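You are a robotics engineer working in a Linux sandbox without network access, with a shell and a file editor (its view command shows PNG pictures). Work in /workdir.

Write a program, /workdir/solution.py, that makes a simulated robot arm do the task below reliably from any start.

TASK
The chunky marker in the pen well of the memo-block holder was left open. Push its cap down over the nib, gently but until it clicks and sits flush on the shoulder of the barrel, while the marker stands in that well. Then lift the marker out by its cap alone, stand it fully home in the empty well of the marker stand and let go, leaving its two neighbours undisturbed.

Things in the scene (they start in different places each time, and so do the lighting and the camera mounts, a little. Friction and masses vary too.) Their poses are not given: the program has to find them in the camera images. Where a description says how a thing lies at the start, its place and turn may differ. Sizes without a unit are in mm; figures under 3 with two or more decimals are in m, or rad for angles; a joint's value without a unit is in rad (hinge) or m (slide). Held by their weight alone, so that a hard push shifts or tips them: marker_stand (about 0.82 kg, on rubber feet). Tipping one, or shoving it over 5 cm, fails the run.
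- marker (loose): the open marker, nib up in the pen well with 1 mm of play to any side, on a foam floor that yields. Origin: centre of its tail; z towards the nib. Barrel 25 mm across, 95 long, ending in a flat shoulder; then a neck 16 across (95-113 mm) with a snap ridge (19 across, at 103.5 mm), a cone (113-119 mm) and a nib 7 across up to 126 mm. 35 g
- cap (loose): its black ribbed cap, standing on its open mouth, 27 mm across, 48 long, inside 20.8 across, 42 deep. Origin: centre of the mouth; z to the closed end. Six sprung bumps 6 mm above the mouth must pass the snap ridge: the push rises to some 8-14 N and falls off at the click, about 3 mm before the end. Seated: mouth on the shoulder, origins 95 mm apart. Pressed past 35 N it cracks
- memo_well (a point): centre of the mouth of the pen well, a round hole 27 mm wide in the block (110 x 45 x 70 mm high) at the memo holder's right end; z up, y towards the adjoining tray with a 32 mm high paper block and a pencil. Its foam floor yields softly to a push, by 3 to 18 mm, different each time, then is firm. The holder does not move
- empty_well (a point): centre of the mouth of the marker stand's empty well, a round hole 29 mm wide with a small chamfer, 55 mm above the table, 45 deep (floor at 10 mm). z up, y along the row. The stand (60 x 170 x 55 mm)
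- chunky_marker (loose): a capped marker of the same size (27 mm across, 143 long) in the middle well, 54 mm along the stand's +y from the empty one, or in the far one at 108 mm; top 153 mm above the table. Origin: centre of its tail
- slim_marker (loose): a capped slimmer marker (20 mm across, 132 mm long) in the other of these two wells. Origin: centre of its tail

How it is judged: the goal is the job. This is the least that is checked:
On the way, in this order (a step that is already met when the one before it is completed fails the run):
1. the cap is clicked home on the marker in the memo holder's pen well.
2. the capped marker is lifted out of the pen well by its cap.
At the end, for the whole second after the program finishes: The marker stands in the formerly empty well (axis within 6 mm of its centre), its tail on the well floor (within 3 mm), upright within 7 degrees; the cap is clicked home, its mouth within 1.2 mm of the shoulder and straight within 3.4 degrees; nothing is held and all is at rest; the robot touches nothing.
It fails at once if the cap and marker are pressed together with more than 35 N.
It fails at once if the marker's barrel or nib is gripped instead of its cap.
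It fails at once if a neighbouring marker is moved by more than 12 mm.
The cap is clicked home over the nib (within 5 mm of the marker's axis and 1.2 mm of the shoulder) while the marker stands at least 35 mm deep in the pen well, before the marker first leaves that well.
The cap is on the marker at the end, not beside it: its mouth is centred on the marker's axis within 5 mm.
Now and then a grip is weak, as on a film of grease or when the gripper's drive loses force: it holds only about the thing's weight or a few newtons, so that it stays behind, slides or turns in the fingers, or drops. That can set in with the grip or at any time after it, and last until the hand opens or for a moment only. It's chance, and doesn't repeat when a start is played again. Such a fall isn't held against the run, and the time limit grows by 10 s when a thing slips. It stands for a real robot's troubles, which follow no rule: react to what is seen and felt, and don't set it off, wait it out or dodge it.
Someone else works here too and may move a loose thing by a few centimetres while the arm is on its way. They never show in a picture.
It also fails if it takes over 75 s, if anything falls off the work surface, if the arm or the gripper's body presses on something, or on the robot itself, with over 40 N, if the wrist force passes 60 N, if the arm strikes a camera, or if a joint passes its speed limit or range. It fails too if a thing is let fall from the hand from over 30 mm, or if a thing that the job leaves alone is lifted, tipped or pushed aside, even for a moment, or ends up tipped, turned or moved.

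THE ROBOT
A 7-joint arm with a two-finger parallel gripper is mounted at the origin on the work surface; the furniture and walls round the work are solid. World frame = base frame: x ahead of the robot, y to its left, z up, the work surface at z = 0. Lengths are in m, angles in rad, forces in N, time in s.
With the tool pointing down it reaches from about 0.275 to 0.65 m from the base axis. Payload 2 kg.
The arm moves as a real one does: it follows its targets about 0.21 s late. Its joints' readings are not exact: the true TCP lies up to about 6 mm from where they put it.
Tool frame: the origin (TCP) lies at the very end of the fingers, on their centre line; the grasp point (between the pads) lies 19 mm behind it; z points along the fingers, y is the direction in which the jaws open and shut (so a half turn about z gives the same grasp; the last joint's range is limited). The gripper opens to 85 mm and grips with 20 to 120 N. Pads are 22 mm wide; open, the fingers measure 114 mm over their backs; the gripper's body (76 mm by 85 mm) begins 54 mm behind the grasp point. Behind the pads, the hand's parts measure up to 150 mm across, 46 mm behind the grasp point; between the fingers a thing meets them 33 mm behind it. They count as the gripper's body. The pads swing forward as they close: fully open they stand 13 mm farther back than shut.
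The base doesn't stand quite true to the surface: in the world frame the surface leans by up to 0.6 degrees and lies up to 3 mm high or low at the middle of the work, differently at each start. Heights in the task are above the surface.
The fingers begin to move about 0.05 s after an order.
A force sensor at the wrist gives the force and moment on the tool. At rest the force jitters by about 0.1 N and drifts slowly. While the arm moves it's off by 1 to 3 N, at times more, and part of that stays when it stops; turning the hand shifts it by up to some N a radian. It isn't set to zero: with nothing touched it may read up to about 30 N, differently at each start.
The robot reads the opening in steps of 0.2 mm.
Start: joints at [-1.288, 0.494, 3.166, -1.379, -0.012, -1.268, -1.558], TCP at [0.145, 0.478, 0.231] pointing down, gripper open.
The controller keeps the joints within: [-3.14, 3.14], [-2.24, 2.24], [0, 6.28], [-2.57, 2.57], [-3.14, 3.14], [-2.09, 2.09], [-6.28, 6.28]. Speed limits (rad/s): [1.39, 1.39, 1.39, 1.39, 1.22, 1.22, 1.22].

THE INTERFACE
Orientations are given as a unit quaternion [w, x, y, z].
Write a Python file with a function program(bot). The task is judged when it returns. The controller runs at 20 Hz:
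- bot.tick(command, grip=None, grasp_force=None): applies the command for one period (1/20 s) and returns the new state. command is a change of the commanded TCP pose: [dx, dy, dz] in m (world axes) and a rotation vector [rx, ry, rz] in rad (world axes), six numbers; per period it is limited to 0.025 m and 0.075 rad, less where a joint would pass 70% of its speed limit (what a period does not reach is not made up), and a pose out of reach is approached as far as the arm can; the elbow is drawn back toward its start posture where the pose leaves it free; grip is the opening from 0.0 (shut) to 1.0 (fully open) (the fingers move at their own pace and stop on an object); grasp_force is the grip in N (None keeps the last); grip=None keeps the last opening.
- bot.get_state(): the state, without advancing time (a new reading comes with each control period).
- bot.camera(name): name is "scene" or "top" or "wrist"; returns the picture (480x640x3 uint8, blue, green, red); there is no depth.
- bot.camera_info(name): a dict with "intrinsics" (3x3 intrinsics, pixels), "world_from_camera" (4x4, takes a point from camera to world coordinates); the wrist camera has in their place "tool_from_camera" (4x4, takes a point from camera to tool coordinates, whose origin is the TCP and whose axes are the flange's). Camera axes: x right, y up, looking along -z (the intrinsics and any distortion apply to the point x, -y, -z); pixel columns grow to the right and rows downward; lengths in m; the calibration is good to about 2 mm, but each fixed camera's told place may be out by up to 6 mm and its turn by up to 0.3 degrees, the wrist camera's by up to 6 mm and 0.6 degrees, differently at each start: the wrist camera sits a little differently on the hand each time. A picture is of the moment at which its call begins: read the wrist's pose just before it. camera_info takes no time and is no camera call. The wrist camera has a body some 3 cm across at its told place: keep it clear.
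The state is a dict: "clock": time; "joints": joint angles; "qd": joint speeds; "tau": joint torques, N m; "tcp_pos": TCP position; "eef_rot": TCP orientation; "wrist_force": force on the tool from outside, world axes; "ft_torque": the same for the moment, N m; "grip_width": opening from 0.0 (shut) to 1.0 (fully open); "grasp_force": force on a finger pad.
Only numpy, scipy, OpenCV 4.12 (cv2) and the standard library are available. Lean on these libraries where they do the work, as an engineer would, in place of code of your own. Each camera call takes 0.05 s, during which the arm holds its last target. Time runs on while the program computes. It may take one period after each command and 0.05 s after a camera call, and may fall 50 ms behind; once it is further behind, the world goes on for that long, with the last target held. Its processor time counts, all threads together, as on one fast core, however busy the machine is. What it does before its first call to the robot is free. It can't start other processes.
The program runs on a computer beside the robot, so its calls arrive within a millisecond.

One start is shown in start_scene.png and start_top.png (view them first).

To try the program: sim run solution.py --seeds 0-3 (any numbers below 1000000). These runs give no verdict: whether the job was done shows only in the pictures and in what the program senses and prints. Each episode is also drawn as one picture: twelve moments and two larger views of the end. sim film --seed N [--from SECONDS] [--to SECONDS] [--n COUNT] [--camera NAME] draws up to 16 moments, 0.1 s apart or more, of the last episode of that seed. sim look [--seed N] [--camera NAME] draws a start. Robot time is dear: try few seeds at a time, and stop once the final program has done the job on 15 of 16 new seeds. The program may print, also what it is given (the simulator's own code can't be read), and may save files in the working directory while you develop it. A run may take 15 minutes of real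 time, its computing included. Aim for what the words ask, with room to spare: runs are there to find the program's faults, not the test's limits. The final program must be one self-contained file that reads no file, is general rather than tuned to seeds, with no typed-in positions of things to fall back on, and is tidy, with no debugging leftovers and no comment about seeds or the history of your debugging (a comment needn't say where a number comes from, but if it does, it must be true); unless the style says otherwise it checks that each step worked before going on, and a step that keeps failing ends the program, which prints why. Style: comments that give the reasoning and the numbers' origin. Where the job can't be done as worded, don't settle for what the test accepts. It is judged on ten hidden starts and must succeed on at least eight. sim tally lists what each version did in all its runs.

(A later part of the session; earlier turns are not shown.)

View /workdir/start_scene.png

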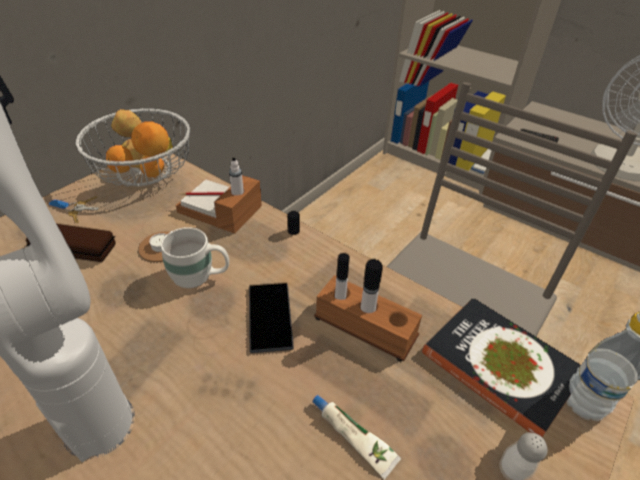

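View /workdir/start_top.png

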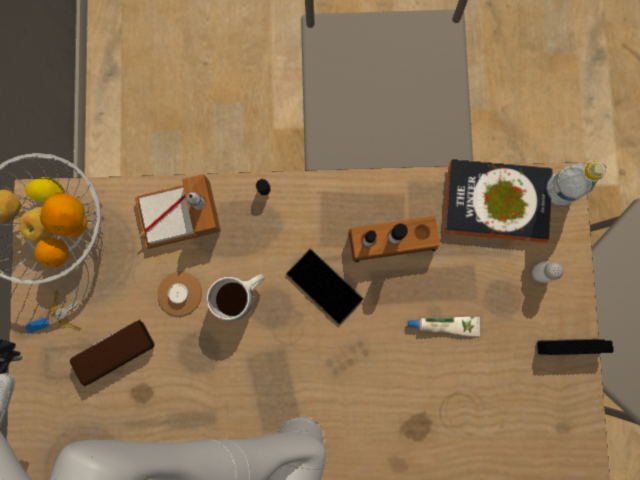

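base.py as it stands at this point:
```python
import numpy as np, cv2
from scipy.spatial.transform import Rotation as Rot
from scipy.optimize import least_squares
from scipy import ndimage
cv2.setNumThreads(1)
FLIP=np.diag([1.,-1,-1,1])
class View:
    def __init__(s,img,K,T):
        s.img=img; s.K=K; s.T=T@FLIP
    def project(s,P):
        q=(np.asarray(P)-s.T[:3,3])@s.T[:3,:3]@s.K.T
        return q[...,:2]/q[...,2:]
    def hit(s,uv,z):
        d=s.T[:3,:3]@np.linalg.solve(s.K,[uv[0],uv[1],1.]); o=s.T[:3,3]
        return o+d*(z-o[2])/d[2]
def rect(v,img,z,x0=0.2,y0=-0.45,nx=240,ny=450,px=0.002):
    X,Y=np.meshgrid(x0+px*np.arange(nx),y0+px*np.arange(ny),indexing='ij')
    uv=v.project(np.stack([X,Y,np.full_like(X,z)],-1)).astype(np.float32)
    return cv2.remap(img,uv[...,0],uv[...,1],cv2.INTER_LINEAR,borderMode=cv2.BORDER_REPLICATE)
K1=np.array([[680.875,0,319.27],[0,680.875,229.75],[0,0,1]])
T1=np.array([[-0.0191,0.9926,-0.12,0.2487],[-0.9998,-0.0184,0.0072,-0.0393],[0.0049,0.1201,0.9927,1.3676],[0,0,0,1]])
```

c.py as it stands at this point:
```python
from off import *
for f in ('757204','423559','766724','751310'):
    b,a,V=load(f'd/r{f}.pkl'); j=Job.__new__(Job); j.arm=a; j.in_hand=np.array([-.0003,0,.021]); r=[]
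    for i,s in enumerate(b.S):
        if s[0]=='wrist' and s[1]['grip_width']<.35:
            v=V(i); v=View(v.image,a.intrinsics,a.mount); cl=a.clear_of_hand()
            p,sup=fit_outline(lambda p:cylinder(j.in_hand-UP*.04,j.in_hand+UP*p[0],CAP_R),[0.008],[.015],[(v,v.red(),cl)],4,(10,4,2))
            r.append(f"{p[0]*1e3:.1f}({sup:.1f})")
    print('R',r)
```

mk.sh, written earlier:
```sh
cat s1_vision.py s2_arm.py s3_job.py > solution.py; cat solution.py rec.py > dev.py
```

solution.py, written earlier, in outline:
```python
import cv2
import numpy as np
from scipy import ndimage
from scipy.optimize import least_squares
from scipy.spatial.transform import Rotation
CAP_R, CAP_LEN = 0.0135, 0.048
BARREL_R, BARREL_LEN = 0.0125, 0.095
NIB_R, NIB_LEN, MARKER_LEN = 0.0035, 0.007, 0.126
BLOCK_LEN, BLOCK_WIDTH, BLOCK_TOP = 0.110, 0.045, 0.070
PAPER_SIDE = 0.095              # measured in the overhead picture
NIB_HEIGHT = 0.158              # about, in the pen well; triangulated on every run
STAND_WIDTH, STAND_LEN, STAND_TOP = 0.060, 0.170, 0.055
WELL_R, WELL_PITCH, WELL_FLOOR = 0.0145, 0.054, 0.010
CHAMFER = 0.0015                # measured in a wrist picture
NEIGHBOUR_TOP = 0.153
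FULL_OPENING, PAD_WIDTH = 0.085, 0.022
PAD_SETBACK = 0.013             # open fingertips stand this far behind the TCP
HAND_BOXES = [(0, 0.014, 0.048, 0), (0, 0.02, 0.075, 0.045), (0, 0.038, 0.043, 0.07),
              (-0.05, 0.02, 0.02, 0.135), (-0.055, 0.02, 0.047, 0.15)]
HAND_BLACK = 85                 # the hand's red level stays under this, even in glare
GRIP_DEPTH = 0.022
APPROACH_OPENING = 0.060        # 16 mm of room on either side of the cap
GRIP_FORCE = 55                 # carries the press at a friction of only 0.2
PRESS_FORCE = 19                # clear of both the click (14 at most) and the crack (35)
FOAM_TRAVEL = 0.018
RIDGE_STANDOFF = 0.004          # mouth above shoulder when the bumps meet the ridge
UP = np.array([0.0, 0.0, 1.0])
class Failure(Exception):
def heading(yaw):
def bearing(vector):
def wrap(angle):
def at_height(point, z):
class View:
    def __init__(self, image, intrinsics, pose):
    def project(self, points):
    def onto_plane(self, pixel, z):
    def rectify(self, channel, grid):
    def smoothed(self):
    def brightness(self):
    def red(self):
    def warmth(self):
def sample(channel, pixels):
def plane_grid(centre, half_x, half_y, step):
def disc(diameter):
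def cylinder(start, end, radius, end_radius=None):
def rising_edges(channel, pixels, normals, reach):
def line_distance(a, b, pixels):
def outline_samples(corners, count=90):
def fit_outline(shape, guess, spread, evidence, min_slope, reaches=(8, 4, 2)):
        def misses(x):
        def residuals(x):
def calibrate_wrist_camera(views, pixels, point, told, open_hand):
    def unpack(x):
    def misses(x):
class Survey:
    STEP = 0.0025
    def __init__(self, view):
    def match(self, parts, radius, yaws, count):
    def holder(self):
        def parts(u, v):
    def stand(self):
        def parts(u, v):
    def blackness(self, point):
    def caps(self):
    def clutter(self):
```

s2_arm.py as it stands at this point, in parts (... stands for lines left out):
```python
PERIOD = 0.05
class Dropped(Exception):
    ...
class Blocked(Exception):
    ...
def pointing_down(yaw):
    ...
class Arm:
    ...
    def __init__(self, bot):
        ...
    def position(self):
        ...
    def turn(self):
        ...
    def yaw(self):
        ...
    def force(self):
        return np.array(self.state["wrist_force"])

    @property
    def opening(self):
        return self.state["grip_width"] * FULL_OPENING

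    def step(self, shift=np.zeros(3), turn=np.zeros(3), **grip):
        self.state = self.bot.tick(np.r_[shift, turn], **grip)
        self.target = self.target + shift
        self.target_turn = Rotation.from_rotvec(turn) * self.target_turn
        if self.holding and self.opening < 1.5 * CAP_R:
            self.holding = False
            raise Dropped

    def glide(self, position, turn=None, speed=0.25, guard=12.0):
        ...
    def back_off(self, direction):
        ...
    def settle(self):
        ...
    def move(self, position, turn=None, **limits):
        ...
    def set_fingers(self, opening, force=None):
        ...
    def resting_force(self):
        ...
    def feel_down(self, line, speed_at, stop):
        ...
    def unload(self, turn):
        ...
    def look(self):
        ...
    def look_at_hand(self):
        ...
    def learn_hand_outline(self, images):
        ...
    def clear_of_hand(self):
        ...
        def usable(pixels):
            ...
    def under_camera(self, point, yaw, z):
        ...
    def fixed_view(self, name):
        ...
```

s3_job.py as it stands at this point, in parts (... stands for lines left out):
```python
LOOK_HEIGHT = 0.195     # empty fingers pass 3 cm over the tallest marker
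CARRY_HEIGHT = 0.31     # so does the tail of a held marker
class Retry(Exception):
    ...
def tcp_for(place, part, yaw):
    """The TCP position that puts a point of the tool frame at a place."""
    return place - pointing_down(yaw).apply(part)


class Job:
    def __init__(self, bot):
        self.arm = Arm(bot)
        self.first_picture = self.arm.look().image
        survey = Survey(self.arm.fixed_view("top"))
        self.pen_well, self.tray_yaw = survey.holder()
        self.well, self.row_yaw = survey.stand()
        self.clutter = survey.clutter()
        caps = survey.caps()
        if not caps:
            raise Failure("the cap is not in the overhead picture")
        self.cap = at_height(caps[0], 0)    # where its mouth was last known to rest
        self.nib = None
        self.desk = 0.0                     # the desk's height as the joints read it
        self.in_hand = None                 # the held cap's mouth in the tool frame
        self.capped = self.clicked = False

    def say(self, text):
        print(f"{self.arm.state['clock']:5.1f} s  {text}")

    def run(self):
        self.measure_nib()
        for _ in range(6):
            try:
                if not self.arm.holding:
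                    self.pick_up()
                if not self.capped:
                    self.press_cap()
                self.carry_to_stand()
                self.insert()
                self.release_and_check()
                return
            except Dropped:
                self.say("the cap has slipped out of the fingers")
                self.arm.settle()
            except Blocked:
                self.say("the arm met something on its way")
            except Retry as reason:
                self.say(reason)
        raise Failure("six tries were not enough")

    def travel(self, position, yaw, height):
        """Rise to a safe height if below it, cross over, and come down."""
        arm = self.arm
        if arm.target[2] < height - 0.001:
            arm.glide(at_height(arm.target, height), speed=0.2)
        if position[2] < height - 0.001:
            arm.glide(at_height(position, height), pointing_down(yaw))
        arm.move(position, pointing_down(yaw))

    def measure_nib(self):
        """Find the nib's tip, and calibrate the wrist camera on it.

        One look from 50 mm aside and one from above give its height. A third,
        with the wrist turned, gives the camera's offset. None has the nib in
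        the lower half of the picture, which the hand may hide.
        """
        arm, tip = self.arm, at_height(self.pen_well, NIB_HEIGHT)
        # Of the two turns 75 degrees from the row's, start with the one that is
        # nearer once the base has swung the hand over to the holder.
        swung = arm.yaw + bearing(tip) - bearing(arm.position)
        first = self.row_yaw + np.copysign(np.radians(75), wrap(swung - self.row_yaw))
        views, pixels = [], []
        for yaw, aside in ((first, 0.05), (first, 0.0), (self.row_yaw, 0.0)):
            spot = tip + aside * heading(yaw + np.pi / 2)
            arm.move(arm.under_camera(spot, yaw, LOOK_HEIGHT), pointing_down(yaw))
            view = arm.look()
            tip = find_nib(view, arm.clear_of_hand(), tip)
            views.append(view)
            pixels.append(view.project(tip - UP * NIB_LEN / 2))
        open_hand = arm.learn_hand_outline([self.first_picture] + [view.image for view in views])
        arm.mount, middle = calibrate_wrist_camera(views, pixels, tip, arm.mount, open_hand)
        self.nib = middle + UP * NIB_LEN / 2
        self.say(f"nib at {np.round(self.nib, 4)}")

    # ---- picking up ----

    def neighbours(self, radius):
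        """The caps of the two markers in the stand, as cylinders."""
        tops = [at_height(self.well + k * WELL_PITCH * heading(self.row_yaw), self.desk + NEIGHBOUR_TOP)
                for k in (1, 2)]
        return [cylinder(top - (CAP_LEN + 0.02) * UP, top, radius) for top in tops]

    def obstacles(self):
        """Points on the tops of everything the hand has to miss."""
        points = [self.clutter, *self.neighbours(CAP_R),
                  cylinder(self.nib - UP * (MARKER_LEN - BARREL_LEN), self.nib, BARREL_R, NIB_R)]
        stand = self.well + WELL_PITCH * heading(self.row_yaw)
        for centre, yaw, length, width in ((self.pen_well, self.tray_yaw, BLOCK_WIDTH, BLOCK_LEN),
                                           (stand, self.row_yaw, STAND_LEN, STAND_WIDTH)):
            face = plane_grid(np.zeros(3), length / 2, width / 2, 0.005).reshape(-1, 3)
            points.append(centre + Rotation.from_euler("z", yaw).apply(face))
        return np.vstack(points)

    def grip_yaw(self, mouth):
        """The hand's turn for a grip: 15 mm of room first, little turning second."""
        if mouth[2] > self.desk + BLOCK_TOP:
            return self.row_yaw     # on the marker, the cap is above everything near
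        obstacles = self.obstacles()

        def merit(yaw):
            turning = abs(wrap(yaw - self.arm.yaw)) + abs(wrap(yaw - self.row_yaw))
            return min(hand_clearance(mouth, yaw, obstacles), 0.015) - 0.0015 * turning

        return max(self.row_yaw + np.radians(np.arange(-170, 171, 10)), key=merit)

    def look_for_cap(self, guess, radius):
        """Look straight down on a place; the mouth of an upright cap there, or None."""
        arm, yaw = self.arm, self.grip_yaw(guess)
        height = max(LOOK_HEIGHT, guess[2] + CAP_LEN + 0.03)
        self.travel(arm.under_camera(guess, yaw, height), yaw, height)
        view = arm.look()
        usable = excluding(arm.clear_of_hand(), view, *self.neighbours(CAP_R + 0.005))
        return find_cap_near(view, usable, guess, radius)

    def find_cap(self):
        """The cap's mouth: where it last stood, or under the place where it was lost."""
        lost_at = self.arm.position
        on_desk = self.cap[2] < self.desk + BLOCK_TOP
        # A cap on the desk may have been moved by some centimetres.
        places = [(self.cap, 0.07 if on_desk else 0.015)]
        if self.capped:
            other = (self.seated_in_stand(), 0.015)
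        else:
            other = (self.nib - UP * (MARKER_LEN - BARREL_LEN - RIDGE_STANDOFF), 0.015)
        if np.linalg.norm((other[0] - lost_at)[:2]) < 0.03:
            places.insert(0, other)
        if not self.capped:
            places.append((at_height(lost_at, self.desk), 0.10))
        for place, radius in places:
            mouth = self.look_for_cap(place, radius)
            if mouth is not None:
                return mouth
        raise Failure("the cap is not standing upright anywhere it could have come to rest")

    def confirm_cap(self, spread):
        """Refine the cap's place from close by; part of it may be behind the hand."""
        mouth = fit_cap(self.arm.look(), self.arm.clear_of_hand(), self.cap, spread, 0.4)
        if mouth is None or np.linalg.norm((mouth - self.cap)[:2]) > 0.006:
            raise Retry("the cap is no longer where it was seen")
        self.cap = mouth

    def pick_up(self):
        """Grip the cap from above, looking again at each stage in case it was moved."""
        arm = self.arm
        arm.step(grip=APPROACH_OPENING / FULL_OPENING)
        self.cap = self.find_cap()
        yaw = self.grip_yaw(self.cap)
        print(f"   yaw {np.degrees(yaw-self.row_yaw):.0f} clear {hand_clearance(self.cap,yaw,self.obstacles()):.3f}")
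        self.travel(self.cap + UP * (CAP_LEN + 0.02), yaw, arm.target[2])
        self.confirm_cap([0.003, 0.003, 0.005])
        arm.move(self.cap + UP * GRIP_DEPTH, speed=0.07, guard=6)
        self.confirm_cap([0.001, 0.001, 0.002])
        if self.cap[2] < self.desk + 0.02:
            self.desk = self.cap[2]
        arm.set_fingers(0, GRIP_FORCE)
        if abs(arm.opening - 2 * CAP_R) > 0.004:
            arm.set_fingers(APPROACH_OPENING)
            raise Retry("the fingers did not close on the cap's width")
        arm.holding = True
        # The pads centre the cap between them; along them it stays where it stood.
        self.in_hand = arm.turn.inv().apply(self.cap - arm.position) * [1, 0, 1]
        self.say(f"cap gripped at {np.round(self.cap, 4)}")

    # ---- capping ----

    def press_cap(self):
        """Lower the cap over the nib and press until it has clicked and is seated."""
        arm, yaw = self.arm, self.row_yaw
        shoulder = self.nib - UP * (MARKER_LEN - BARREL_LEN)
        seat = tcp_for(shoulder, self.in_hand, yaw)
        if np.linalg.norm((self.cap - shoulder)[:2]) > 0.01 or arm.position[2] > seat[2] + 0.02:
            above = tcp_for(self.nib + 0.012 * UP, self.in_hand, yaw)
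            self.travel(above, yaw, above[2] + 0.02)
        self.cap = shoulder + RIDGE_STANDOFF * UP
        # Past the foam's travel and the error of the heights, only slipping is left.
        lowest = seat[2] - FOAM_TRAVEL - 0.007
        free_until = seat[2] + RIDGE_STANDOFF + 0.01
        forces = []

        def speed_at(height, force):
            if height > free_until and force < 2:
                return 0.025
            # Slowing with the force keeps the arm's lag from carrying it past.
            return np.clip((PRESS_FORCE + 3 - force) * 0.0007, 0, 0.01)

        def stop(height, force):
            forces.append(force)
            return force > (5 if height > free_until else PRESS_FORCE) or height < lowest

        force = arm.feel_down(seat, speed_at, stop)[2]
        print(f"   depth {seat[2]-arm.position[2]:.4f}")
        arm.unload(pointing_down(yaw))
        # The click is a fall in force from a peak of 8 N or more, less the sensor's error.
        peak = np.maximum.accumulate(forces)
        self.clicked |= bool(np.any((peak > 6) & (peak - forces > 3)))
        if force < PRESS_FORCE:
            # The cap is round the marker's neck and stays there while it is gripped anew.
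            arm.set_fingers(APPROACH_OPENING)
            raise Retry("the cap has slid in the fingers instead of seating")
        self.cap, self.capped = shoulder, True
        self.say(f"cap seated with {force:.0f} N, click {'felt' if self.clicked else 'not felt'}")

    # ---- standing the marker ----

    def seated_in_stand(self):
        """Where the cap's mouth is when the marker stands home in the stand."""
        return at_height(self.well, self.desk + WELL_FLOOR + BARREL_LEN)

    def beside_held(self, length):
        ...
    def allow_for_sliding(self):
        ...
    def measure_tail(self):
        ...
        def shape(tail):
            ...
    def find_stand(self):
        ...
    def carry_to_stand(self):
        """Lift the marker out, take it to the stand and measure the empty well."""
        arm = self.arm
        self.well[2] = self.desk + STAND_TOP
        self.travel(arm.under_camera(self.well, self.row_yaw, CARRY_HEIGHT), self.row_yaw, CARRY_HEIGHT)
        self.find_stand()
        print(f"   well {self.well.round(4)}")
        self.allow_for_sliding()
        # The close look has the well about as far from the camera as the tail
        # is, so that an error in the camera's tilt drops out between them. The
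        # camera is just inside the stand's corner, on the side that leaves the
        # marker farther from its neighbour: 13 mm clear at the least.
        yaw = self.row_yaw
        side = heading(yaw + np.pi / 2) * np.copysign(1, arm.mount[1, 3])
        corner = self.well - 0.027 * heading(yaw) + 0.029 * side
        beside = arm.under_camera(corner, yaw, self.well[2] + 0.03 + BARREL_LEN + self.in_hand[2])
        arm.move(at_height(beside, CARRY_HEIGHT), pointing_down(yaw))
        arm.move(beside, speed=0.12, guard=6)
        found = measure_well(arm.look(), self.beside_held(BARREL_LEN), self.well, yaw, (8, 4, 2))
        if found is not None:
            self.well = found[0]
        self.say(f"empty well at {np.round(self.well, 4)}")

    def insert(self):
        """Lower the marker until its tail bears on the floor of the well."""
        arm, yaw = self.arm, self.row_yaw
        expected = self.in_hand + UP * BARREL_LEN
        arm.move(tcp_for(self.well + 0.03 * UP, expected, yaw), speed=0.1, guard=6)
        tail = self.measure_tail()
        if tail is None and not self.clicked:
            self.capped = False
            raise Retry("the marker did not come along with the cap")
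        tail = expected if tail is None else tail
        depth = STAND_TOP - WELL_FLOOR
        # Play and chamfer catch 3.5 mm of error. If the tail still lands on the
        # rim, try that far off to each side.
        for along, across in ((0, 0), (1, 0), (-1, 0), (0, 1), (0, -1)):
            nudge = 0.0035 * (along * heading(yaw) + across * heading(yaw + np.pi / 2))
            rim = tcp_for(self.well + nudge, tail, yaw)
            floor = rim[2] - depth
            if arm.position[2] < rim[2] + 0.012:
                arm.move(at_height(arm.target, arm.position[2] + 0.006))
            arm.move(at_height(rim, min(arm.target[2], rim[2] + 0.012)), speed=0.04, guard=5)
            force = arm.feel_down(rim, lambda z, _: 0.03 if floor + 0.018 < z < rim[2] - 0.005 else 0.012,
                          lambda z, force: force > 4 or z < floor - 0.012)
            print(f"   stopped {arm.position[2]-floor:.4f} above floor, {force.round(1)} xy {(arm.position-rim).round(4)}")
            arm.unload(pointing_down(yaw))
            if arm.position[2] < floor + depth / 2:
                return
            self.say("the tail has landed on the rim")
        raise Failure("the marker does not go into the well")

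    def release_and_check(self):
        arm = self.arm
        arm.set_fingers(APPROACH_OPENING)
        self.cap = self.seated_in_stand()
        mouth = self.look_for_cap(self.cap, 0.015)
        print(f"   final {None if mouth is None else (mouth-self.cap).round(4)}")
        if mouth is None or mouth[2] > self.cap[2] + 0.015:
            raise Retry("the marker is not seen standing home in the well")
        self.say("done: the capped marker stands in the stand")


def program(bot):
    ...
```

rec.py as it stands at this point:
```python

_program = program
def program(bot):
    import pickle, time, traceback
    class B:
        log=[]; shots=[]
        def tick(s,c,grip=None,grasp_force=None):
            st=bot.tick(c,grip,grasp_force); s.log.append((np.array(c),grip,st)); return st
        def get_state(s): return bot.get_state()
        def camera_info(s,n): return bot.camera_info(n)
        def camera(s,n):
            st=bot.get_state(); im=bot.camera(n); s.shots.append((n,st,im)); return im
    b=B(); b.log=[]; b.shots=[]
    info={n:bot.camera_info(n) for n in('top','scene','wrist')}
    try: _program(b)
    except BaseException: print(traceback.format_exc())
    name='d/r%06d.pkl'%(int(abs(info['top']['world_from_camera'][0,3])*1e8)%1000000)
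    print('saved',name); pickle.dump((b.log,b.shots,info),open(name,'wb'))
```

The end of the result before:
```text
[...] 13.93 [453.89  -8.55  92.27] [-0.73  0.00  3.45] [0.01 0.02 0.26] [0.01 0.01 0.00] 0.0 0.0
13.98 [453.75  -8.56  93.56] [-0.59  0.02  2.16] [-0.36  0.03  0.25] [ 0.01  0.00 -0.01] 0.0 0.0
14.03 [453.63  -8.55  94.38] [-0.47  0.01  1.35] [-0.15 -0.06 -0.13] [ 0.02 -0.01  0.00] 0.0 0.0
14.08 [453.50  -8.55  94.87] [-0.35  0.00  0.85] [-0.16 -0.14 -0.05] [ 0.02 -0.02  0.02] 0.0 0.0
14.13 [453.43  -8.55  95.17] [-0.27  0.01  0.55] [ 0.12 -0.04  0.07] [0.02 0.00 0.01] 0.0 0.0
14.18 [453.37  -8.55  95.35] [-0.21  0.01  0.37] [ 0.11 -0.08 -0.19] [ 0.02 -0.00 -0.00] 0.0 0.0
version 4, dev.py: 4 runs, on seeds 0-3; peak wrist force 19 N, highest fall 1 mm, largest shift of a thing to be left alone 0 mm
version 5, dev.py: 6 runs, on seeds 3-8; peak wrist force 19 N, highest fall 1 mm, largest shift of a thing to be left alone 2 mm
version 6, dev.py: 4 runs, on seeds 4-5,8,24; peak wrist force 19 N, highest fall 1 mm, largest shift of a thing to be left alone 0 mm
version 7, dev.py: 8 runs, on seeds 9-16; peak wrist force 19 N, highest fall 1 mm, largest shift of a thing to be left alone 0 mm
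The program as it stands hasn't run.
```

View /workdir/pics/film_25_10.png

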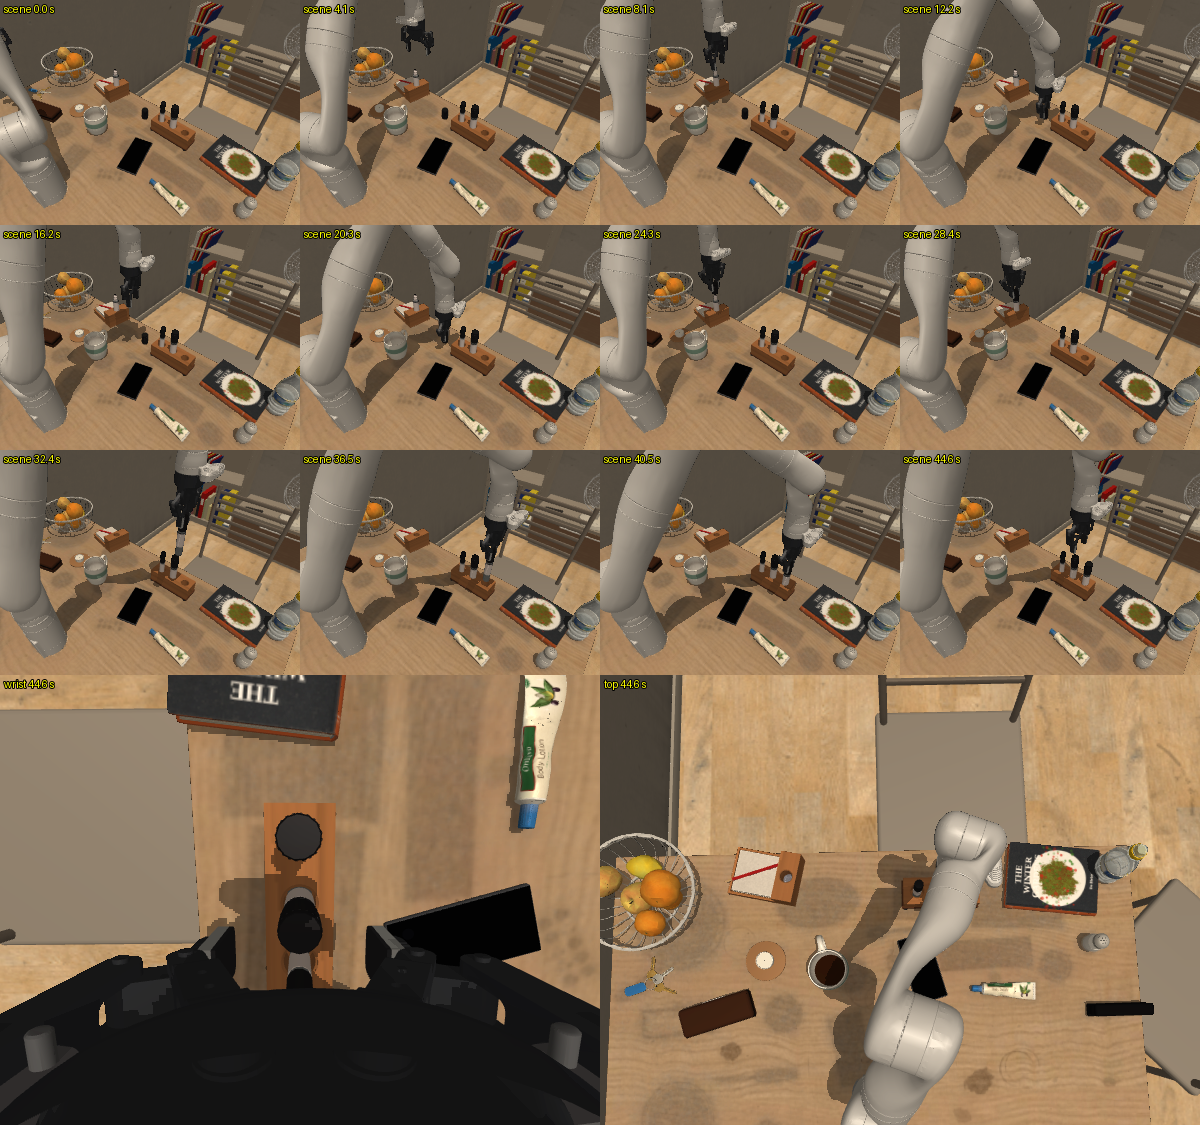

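```bash
cd /workdir; python3 - <<'E'
s=open('s2_arm.py').read()
s=s.replace('''    def step(self''','''    @property
    def grip_is_weak(self):
        return self.state["grasp_force"] < GRIP_FORCE / 3

    def step(self''')
open('s2_arm.py','w').write(s)
s=open('s3_job.py').read()
a=s.index("        for _ in range(6):"); b=s.index("            except Dropped")
s=s[:a]+'''        # Each pass starts from what is seen and held, so the same loop serves
        # the first try, any recovery and the final check.
        for _ in range(7):
            try:
                if not self.arm.holding:
                    self.cap = self.find_cap()
                    if self.stands_home():
                        self.say("done: the capped marker stands in the stand")
                        return
                    self.grip_cap()
                if not self.capped:
                    self.press_cap()
                self.carry_to_stand()
                self.insert()
'''+s[b:]
s=s.replace('raise Failure("six tries were not enough")','raise Failure("the steps above keep failing")')
s=s.replace('''        self.cap = at_height(caps[0], 0)    # where its mouth was last known to rest
''','''        self.cap = at_height(caps[0], 0)    # where its mouth was last known to rest
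        self.lookalikes = [at_height(cap, 0) for cap in caps[1:2]]
''')
a=s.index("    def find_cap(self)"); b=s.index("    def confirm_cap")
s=s[:a]+'''    def find_cap(self):
        """The cap's mouth: where it last stood, or under the place where it was lost."""
        hand = self.arm.position
        self.arm.step(grip=APPROACH_OPENING / FULL_OPENING)
        # A cap on the desk may have been moved by some centimetres.
        places = [(self.cap, 0.07 if self.on_desk(self.cap) else 0.015)]
        goal = self.seated_in_stand() if self.capped else self.shoulder + RIDGE_STANDOFF * UP
        if np.linalg.norm((goal - hand)[:2]) < 0.03:
            places.insert(0, (goal, 0.015))
        if self.in_hand is None:
            places += [(place, 0.07) for place in self.lookalikes]
        elif not self.capped:
            places.append((at_height(hand, self.desk), 0.10))
        for place, radius in places:
            mouth = self.look_for_cap(place, radius)
            if mouth is not None:
                return mouth
        raise Failure("the cap is not standing upright anywhere it could have come to rest")

'''+s[b:]
s=s.replace('''    def pick_up(self):
        """Grip the cap from above, looking again at each stage in case it was moved."""
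        arm = self.arm
        arm.step(grip=APPROACH_OPENING / FULL_OPENING)
        self.cap = self.find_cap()
        yaw = self.grip_yaw(self.cap)
''','''    def grip_cap(self):
        """Grip the cap from above, looking again at each stage in case it was moved."""
        arm, yaw = self.arm, self.grip_yaw(self.cap)
''')
s=s.replace("        if self.cap[2] < self.desk + 0.02:\n","        if self.on_desk(self.cap):\n")
s=s.replace("        if mouth[2] > self.desk + BLOCK_TOP:\n","        if not self.on_desk(mouth):\n")
s=s.replace('''    def neighbours(''','''    def on_desk(self, mouth):
        return mouth[2] < self.desk + 0.03

    def neighbours(''')
s=s.replace("        self.nib = None\n","        self.nib = self.shoulder = None\n")
s=s.replace("        self.nib = middle + UP * NIB_LEN / 2\n","        self.nib = middle + UP * NIB_LEN / 2\n        self.shoulder = self.nib - UP * (MARKER_LEN - BARREL_LEN)\n")
s=s.replace("cylinder(self.nib - UP * (MARKER_LEN - BARREL_LEN), self.nib, BARREL_R, NIB_R)","cylinder(self.shoulder, self.nib, BARREL_R, NIB_R)")
a=s.index("    # ---- capping"); b=s.index("    # ---- standing")
s=s[:a]+'''    def start_lift(self):
        """Begin to lift; if the pads lose their force, set the thing down again."""
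        arm, start = self.arm, self.arm.position
        arm.glide(start + 0.012 * UP, speed=0.06)
        if arm.grip_is_weak:
            arm.settle()
            arm.feel_down(start, lambda z, force: 0.015, lambda z, force: force > 3 or z < start[2] + 0.003)
            arm.set_fingers(APPROACH_OPENING)
            raise Retry("the grip went weak on lifting")

    # ---- capping ----

    def press_cap(self):
        """Lower the cap over the nib and press until it has clicked and is seated."""
        arm, yaw = self.arm, self.row_yaw
        seat = tcp_for(self.shoulder, self.in_hand, yaw)
        above = tcp_for(self.nib + 0.012 * UP, self.in_hand, yaw)
        if arm.position[2] < self.desk + CAP_LEN:
            self.start_lift()
            self.travel(above, yaw, above[2] + 0.02)
        elif np.linalg.norm((arm.position - seat)[:2]) > 0.01:
            self.travel(above, yaw, CARRY_HEIGHT)
        self.cap = self.shoulder + RIDGE_STANDOFF * UP
        # Above this the cap slides on freely; the heights are good to about 5 mm.
        near_ridge = seat[2] + RIDGE_STANDOFF + 0.01
        forces, unloaded_at = [], near_ridge

        def speed_at(height, force):
            if height > near_ridge and force < 2:
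                return 0.025
            # Slowing with the force keeps the arm's lag from carrying it past.
            return np.clip((PRESS_FORCE + 3 - force) * 0.0007, 0, 0.01)

        def stop(height, force):
            nonlocal unloaded_at
            forces.append(force)
            if height > near_ridge:
                return force > 5        # the cap sticks out farther than it did
            # The foam yields under about 1 N, and from its end to the full force
            # is some 8 mm (both measured). Any more travel is the cap sliding,
            # and is stopped before the pads reach the barrel.
            if force < 3:
                unloaded_at = height
                sliding = height < seat[2] + RIDGE_STANDOFF - FOAM_TRAVEL - 0.005
            else:
                sliding = height < unloaded_at - 0.013
            return force > PRESS_FORCE or sliding or arm.grip_is_weak

        force = arm.feel_down(seat, speed_at, stop)[2]
        print(f"   depth {seat[2]-arm.position[2]:.4f} {unloaded_at-arm.position[2]:.4f}")
        arm.unload(pointing_down(yaw))
        # The click is a fall in force from a peak of 8 N or more, less the sensor's error.
        peak = np.maximum.accumulate(forces)
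        self.clicked |= bool(np.any((peak > 6) & (peak - forces > 3)))
        if force < PRESS_FORCE:
            # The cap is round the marker's tip and stays there while it is gripped anew.
            arm.set_fingers(APPROACH_OPENING)
            raise Retry("the cap has slid in the fingers instead of seating")
        self.cap, self.capped = self.shoulder, True
        self.say(f"cap seated with {force:.0f} N, click {'felt' if self.clicked else 'not felt'}")

'''+s[b:]
s=s.replace('''        self.well[2] = self.desk + STAND_TOP
''','''        self.well = at_height(self.well, self.desk + STAND_TOP)
        if arm.position[2] < self.shoulder[2] + CAP_LEN and np.linalg.norm((arm.position - self.nib)[:2]) < 0.01:
            self.start_lift()
''')
s=s.replace('''            if arm.position[2] < floor + depth / 2:
                return
''','''            if arm.position[2] < floor + depth / 2:
                arm.set_fingers(APPROACH_OPENING)
                self.cap = self.seated_in_stand()
                return
''').replace("bears on the floor of the well.","bears on the floor of the well, and let go.")
a=s.index("    def release_and_check"); b=s.index("def program")
s=s[:a]+'''    def stands_home(self):
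        """Whether the cap was just seen where it is on a marker home in the stand."""
        miss = self.cap - self.seated_in_stand()
        print(f"   miss {miss.round(4)}")
        # The play in the well lets the cap lean out by up to 10 mm.
        return self.capped and np.linalg.norm(miss[:2]) < 0.012 and abs(miss[2]) < 0.015


'''+s[b:]
open('s3_job.py','w').write(s)

s=open('rec.py').read()
s=s.replace("            st=bot.tick(c,grip,grasp_force);","            grip=fault(s,c,grip)\n            st=bot.tick(c,grip,grasp_force);")
s=s.replace("    class B:",'''    F=dict(todo=list(FAULTS),on=None,pressed=False,g=1.0)
    def fault(s,c,grip):
        if grip is not None: F['g']=grip
        if not s.log: return grip
        st=s.log[-1][2]; p=st['tcp_pos']; held=F['g']==0 and st['grasp_force']>30
        if st['wrist_force'][2]-s.log[0][2]['wrist_force'][2]>15: F['pressed']=True
        if F['on']:
            k,z0,t0=F['on']
            if F['g']>0: F['on']=None; return grip
            if (k=='stay' and p[2]>z0+.032) or (k=='slide' and p[2]>z0+.013) or (k=='fall' and st['clock']>t0+.3): F['on']=None; return 0.0
            return grip
        if F['todo'] and held:
            k=F['todo'][0]
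            if ((k=='press' and p[1]>.05 and .14<p[2]<.165 and c[2]<0) or (k in('stay','slide','weaklift') and F['pressed'] and c[2]>.0011 and p[1]>0 and st['wrist_force'][2]-s.log[0][2]['wrist_force'][2]<4)
                or (k=='fall' and p[1]<-.1 and p[2]<.15)):
                F['todo'].pop(0); F['on']=(k,p[2],st['clock']); print('FAULT',k,st['clock']); return 28/85
        return grip
    class B:''')
if 'FAULTS=' not in s: s="\nFAULTS=[]\n"+s
open('rec.py','w').write(s)
E
sh mk.sh; sed "s/FAULTS=\[\]/FAULTS=['press','weaklift','fall']/" dev.py > f1.py; sim run f1.py --seeds 33
for s in $(seq 30 89); do f=$(sim look --seed $s --camera top | awk '{print $2}'); mv $f tops/t$s.png; done
cat > c.py <<'E'
from solution import *
from base import K1,T1
out=[]
for i in range(30,90):
    v=View(cv2.imread(f'tops/t{i}.png'),K1,T1); s=Survey(v); im=v.image.copy()
    try:
        h,hy=s.holder(); w,wy=s.stand(); c=s.caps()
    except Failure as e: print(i,e); out.append(im[140:320,110:490]); continue
    P=lambda p:tuple(int(round(x)) for x in v.project(p))
    cv2.line(im,P(h),P(h+.08*heading(hy)),(255,0,0),2);cv2.line(im,P(w),P(w+.108*heading(wy)),(0,255,0),1);cv2.circle(im,P(w),4,(0,255,0),2)
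    cv2.circle(im,P(c[0]),12,(0,0,255),2)
    out.append(im[140:320,110:490])
cv2.imwrite('m.png',np.vstack([np.hstack(out[i:i+5]) for i in range(0,60,5)]))
E
python3 c.py
```

View /workdir/m.png

```text
seed 33: ran (50.66 s, 0.66 s of it while the program computed)
  peaks (forces smoothed over 0.04 s; joint_speed as a share of its limit): {'wrist_N': 19.57, 'joint_speed': 0.56}; upsets: ['cap was moved 18 mm at 7.8 s']
  printed:
       nib [0.3979 0.1445 0.158 ] 1.0
       nib [0.3983 0.1438 0.158 ] 1.0
       nib [0.4016 0.1372 0.158 ] 1.0
    calib [-0.   0.3 -0.  -0.3  0.   0.1 -0.   0. ] [ 5.7  0.9  1.1 -0.8  2.2 -2.4  2.7  5.6 -8. ]
      6.9 s  nib at [0.4042 0.1427 0.1535]
       capfit [ 0.5222  0.0451 -0.0008] 1.0
       miss [ 0.1887  0.4048 -0.1058]
       yaw 0 clear 0.018
       capfit [ 0.5225  0.0452 -0.0038] 0.99
       capfit [ 0.5224  0.0449 -0.0028] 0.68
     12.3 s  cap gripped at [ 0.5224  0.0449 -0.0028]
    FAULT press 17.0083
       depth -0.0130 0.0000
     18.5 s  the cap has slid in the fingers instead of seating
       capfit [0.4035 0.1422 0.1323] 1.0
       miss [0.07   0.5019 0.0301]
       yaw 0 clear 0.001
       capfit [0.4042 0.1431 0.1278] 0.74
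       capfit [0.4039 0.1433 0.1296] 0.5
     23.2 s  cap gripped at [0.4039 0.1433 0.1296]
       depth 0.0135 0.0022
     27.2 s  cap seated with 19 N, click felt
    FAULT weaklift 27.4083
     29.5 s  the grip went weak on lifting
       capfit [0.4049 0.143  0.1202] 1.0
       miss [0.0714 0.5027 0.0179]
       yaw 0 clear 0.000
       capfit [0.4053 0.1428 0.1188] 1.0
       capfit [0.4051 0.1421 0.1197] 0.92
     34.4 s  cap gripped at [0.4051 0.1421 0.1197]
       well [ 0.3418 -0.3644  0.0522]
       slide -0.0032 0.42
     41.3 s  empty well at [ 0.3417 -0.3648  0.0522]
       tail [0.0002 0.0001] 1.00
    FAULT fall 46.1083
       stopped 0.0137 above floor, [-0.9  0.4  8.5] xy [ 0.0004 -0.0005 -0.0313]
       capfit [ 0.3421 -0.3646  0.1071] 1.0
       miss [0.0004 0.0002 0.0049]
     49.3 s  done: the capped marker stands in the stand
    saved d/r908202.pkl
seed 33 drawn, picture: /workdir/pics/film_26_33.png
1 run
```

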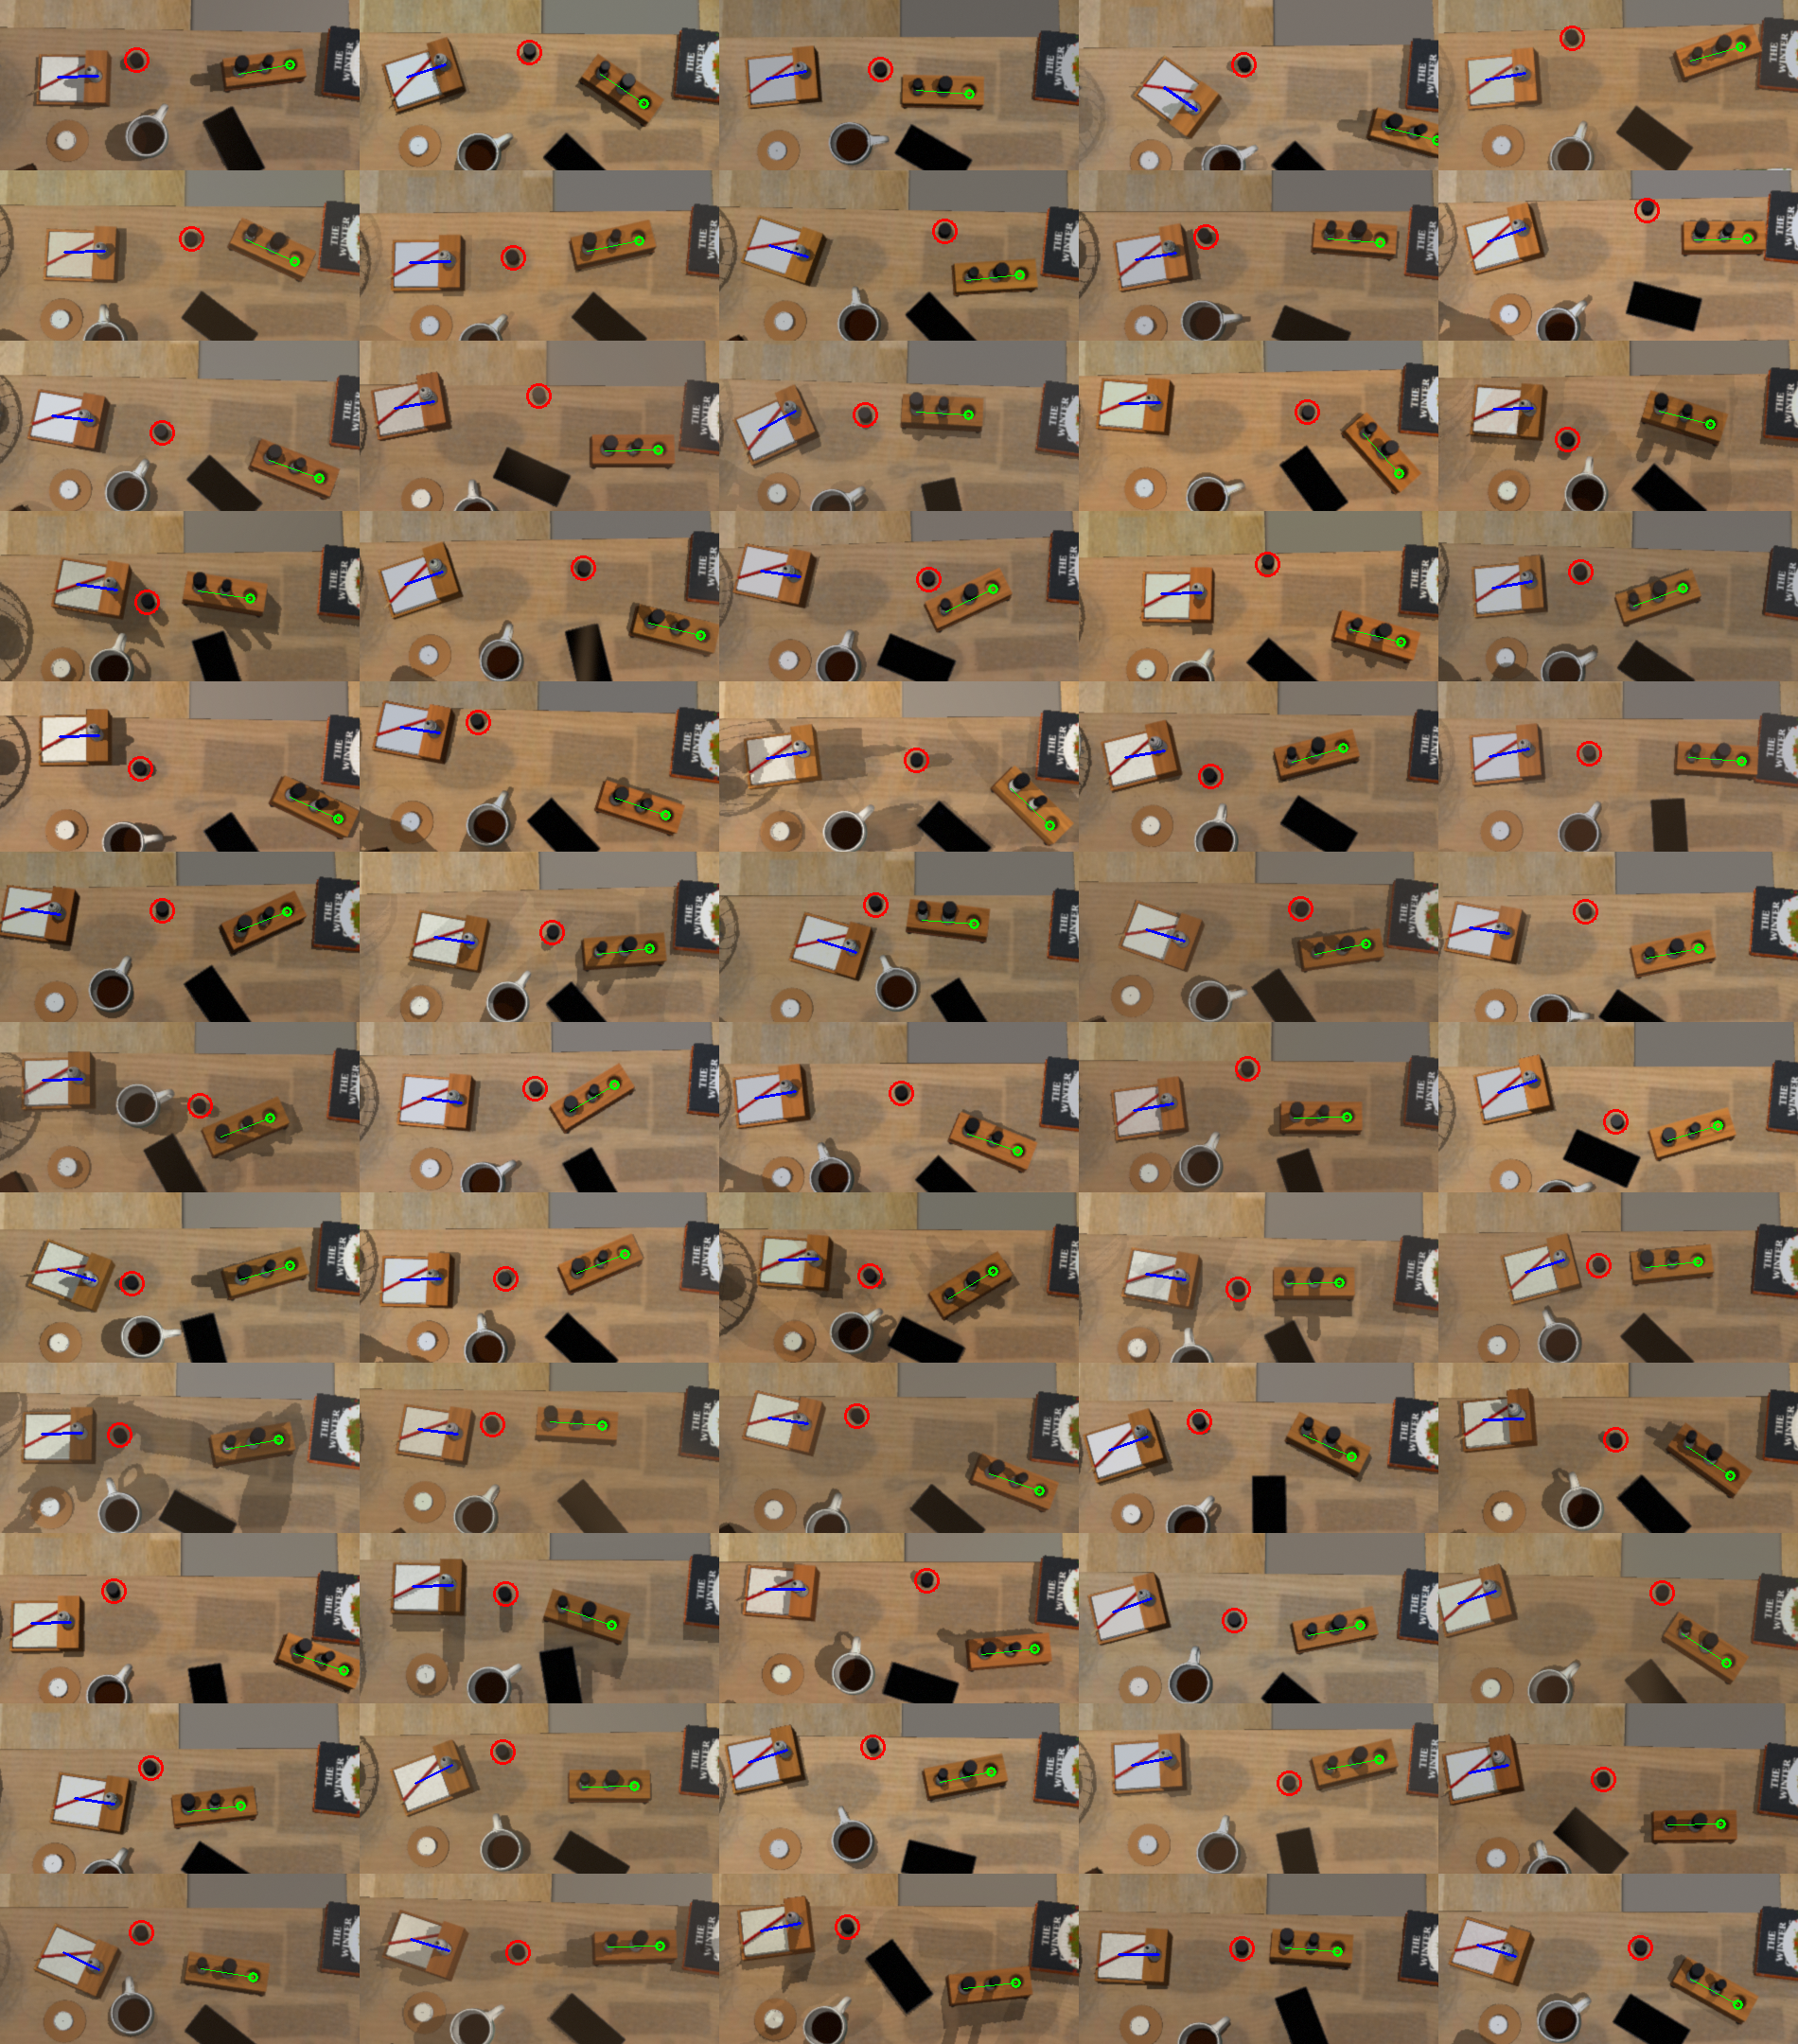

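```bash
cd /workdir; sim run dev.py --seeds 38,47,60,71 | grep -v "   nib"; sed "s/FAULTS=\[\]/FAULTS=['slide']/; s/k in('stay','slide','weaklift') and F\['pressed'\] and c\[2\]>.0011/k=='slide' and F['pressed'] and c[2]>.0035/; s/p\[2\]>z0+.013/st['clock']>t0+.06/" dev.py > f1.py; sim run f1.py --seeds 45 | grep -v "   nib"; sim tally | tail -4
```

```text
seed 38: ran (37.94 s, 0.84 s of it while the program computed)
  peaks (forces smoothed over 0.04 s; joint_speed as a share of its limit): {'wrist_N': 19.03, 'joint_speed': 0.53}; upsets: ['cap was moved 34 mm at 2.5 s']
  printed:
    calib [-0.   0.1 -0.1 -0.3 -0.2  0.2  0.   0.2] [-2.5  1.4  3.2 -2.8 -1.3 -2.8  1.7 -2.8 -8.6]
      7.0 s  nib at [0.4475 0.1791 0.1529]
       capfit [0.4942 0.0879 0.0022] 1.0
       miss [ 0.0214  0.3342 -0.1028]
       yaw 0 clear 0.031
       capfit [ 4.945e-01  8.630e-02 -3.000e-04] 0.86
       capfit [ 0.4945  0.0864 -0.0013] 0.73
     12.4 s  cap gripped at [ 0.4945  0.0864 -0.0013]
       depth 0.0136 0.0022
     21.4 s  cap seated with 19 N, click felt
       well [ 0.4818 -0.248   0.0537]
       slide 0.0015 0.39
     28.0 s  empty well at [ 0.4821 -0.2493  0.0537]
       tail [0.0012 0.0008] 1.00
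       stopped 0.0030 above floor, [-0.7  0.2  4.1] xy [ 0.0001 -0.0001 -0.042 ]
       capfit [ 0.481  -0.2498  0.1101] 1.0
       miss [-0.0011 -0.0005  0.0064]
     36.6 s  done: the capped marker stands in the stand
    saved d/r226028.pkl
seed 47: ran (40.74 s, 0.89 s of it while the program computed)
  peaks (forces smoothed over 0.04 s; joint_speed as a share of its limit): {'wrist_N': 19.05, 'joint_speed': 0.59}
  printed:
    calib [ 0.   0.6  0.4  0.   0.5 -0.6 -0.2 -0.5] [ 2.4  2.2 -6.9  7.1  1.7  5.6 -0.5  2.3 -4.7]
      6.8 s  nib at [0.4686 0.2209 0.1568]
       capfit [ 0.4634 -0.0555  0.0063] 0.94
       miss [ 0.0256  0.1285 -0.0987]
       yaw 70 clear 0.018
       capfit [ 0.4644 -0.054   0.0128] 0.93
       capfit [ 0.4636 -0.0535  0.0019] 0.76
     14.5 s  cap gripped at [ 0.4636 -0.0535  0.0019]
       depth 0.0014 0.0034
     24.6 s  cap seated with 19 N, click felt
       well [ 0.4355 -0.1857  0.0569]
       slide 0.0054 0.33
     31.1 s  empty well at [ 0.4378 -0.1873  0.0569]
       tail [ 0.0013 -0.0008] 0.86
       stopped 0.0049 above floor, [-0.2 -0.3  4.6] xy [ 0.0002 -0.0001 -0.0401]
       capfit [ 0.4393 -0.1871  0.11  ] 1.0
       miss [0.0015 0.0002 0.0032]
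     39.4 s  done: the capped marker stands in the stand
    saved d/r557713.pkl
seed 60: ran (43.36 s, 0.71 s of it while the program computed)
  peaks (forces smoothed over 0.04 s; joint_speed as a share of its limit): {'wrist_N': 19.14, 'joint_speed': 0.59}
  printed:
    calib [-0.1  0.  -0.2 -0.2 -0.2  0.3  0.1  0.2] [ 4.6  3.3  1.4 -4.5  1.8 -3.3  1.8  6.4 -6.6]
      6.8 s  nib at [0.4786 0.2153 0.1549]
       capfit [ 0.4312 -0.0333  0.0005] 1.0
       miss [ 0.0184  0.1507 -0.1045]
       yaw 110 clear 0.020
       capfit [ 0.4311 -0.0339 -0.0015] 0.84
       capfit [ 0.4312 -0.0342 -0.001 ] 0.88
     15.2 s  cap gripped at [ 0.4312 -0.0342 -0.001 ]
       depth 0.0054 0.0071
     26.7 s  cap seated with 19 N, click felt
       well [ 0.4111 -0.1783  0.054 ]
       slide 0.0034 0.51
     33.3 s  empty well at [ 0.4109 -0.1793  0.054 ]
       tail [-0.0001  0.    ] 1.00
       stopped 0.0005 above floor, [-0.9 -0.1  5.3] xy [ 0.0002 -0.0002 -0.0445]
       capfit [ 0.4105 -0.1805  0.1052] 1.0
       miss [-0.0004 -0.0013  0.0011]
     42.0 s  done: the capped marker stands in the stand
    saved d/r362931.pkl
seed 71: ran (36.0 s, 0.7 s of it while the program computed)
  peaks (forces smoothed over 0.04 s; joint_speed as a share of its limit): {'wrist_N': 19.02, 'joint_speed': 0.51}; upsets: ['cap was moved 26 mm at 2.4 s']
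  printed:
    calib [-0.  -0.2 -0.2 -0.1 -0.2  0.3  0.1  0.2] [ -1.5  -0.2   1.3  -3.9  -0.8  -2.4   0.6  -1.6 -11. ]
      6.8 s  nib at [0.4369 0.171  0.1505]
       capfit [ 0.4886  0.0874 -0.0026] 0.96
       miss [ 0.0334  0.2237 -0.1076]
       yaw 0 clear 0.021
       capfit [ 0.4898  0.0864 -0.0035] 0.89
       capfit [ 0.49    0.0865 -0.004 ] 0.72
     12.0 s  cap gripped at [ 0.49    0.0865 -0.004 ]
       depth 0.0046 0.0027
     20.1 s  cap seated with 19 N, click felt
       well [ 0.4649 -0.1355  0.051 ]
       slide 0.0016 0.45
     26.1 s  empty well at [ 0.4651 -0.135   0.051 ]
       tail [0.0003 0.0001] 0.90
       stopped 0.0016 above floor, [-0.6  0.2  4.8] xy [ 0.     -0.     -0.0434]
       capfit [ 0.4646 -0.1346  0.1042] 1.0
       miss [-0.0004  0.0004  0.0032]
     34.6 s  done: the capped marker stands in the stand
    saved d/r384632.pkl
seed 38 drawn, picture: /workdir/pics/film_30_38.png
seed 47 drawn, picture: /workdir/pics/film_30_47.png
seed 60 drawn, picture: /workdir/pics/film_30_60.png
seed 71 drawn, picture: /workdir/pics/film_30_71.png
4 run
seed 45: ran (36.26 s, 0.96 s of it while the program computed)
  peaks (forces smoothed over 0.04 s; joint_speed as a share of its limit): {'wrist_N': 19.1, 'joint_speed': 0.53}
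  printed:
    calib [-0.  -0.1 -0.2 -0.2 -0.2  0.2  0.1  0.2] [-2.4 -0.2  0.4 -3.2 -1.  -2.7  0.1 -2.6 -6.4]
      7.2 s  nib at [0.461  0.1276 0.1551]
       capfit [0.4382 0.0594 0.0041] 1.0
       miss [-0.0024  0.2251 -0.1009]
       yaw 0 clear 0.008
       capfit [ 0.4387  0.0593 -0.0008] 0.84
       capfit [ 4.389e-01  5.920e-02 -4.000e-04] 0.66
     12.3 s  cap gripped at [ 4.389e-01  5.920e-02 -4.000e-04]
       depth 0.0068 0.0027
     20.4 s  cap seated with 19 N, click felt
    FAULT slide 21.0583
       well [ 0.4463 -0.1563  0.0546]
       slide 0.0149 0.61
     23.9 s  the marker has slid 15 mm in the fingers
     26.4 s  empty well at [ 0.4465 -0.1571  0.0546]
       tail [ 0.0012 -0.0003] 1.00
       stopped 0.0006 above floor, [-0.5  0.3  4.6] xy [ 0.0001 -0.     -0.0444]
       capfit [ 0.4468 -0.1581  0.106 ] 1.0
       miss [ 0.0003 -0.001   0.0014]
     34.9 s  done: the capped marker stands in the stand
    saved d/r123067.pkl
seed 45 drawn, picture: /workdir/pics/film_31_45.png
1 run
version 8, f1.py: 1 runs, on seeds 33; peak wrist force 20 N, highest fall 6 mm, largest shift of a thing to be left alone 0 mm
version 9, dev.py: 4 runs, on seeds 38,47,60,71; peak wrist force 19 N, highest fall 1 mm, largest shift of a thing to be left alone 0 mm
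version 10, f1.py: 1 runs, on seeds 45; peak wrist force 19 N, highest fall 3 mm, largest shift of a thing to be left alone 0 mm
The program as it stands hasn't run.
```

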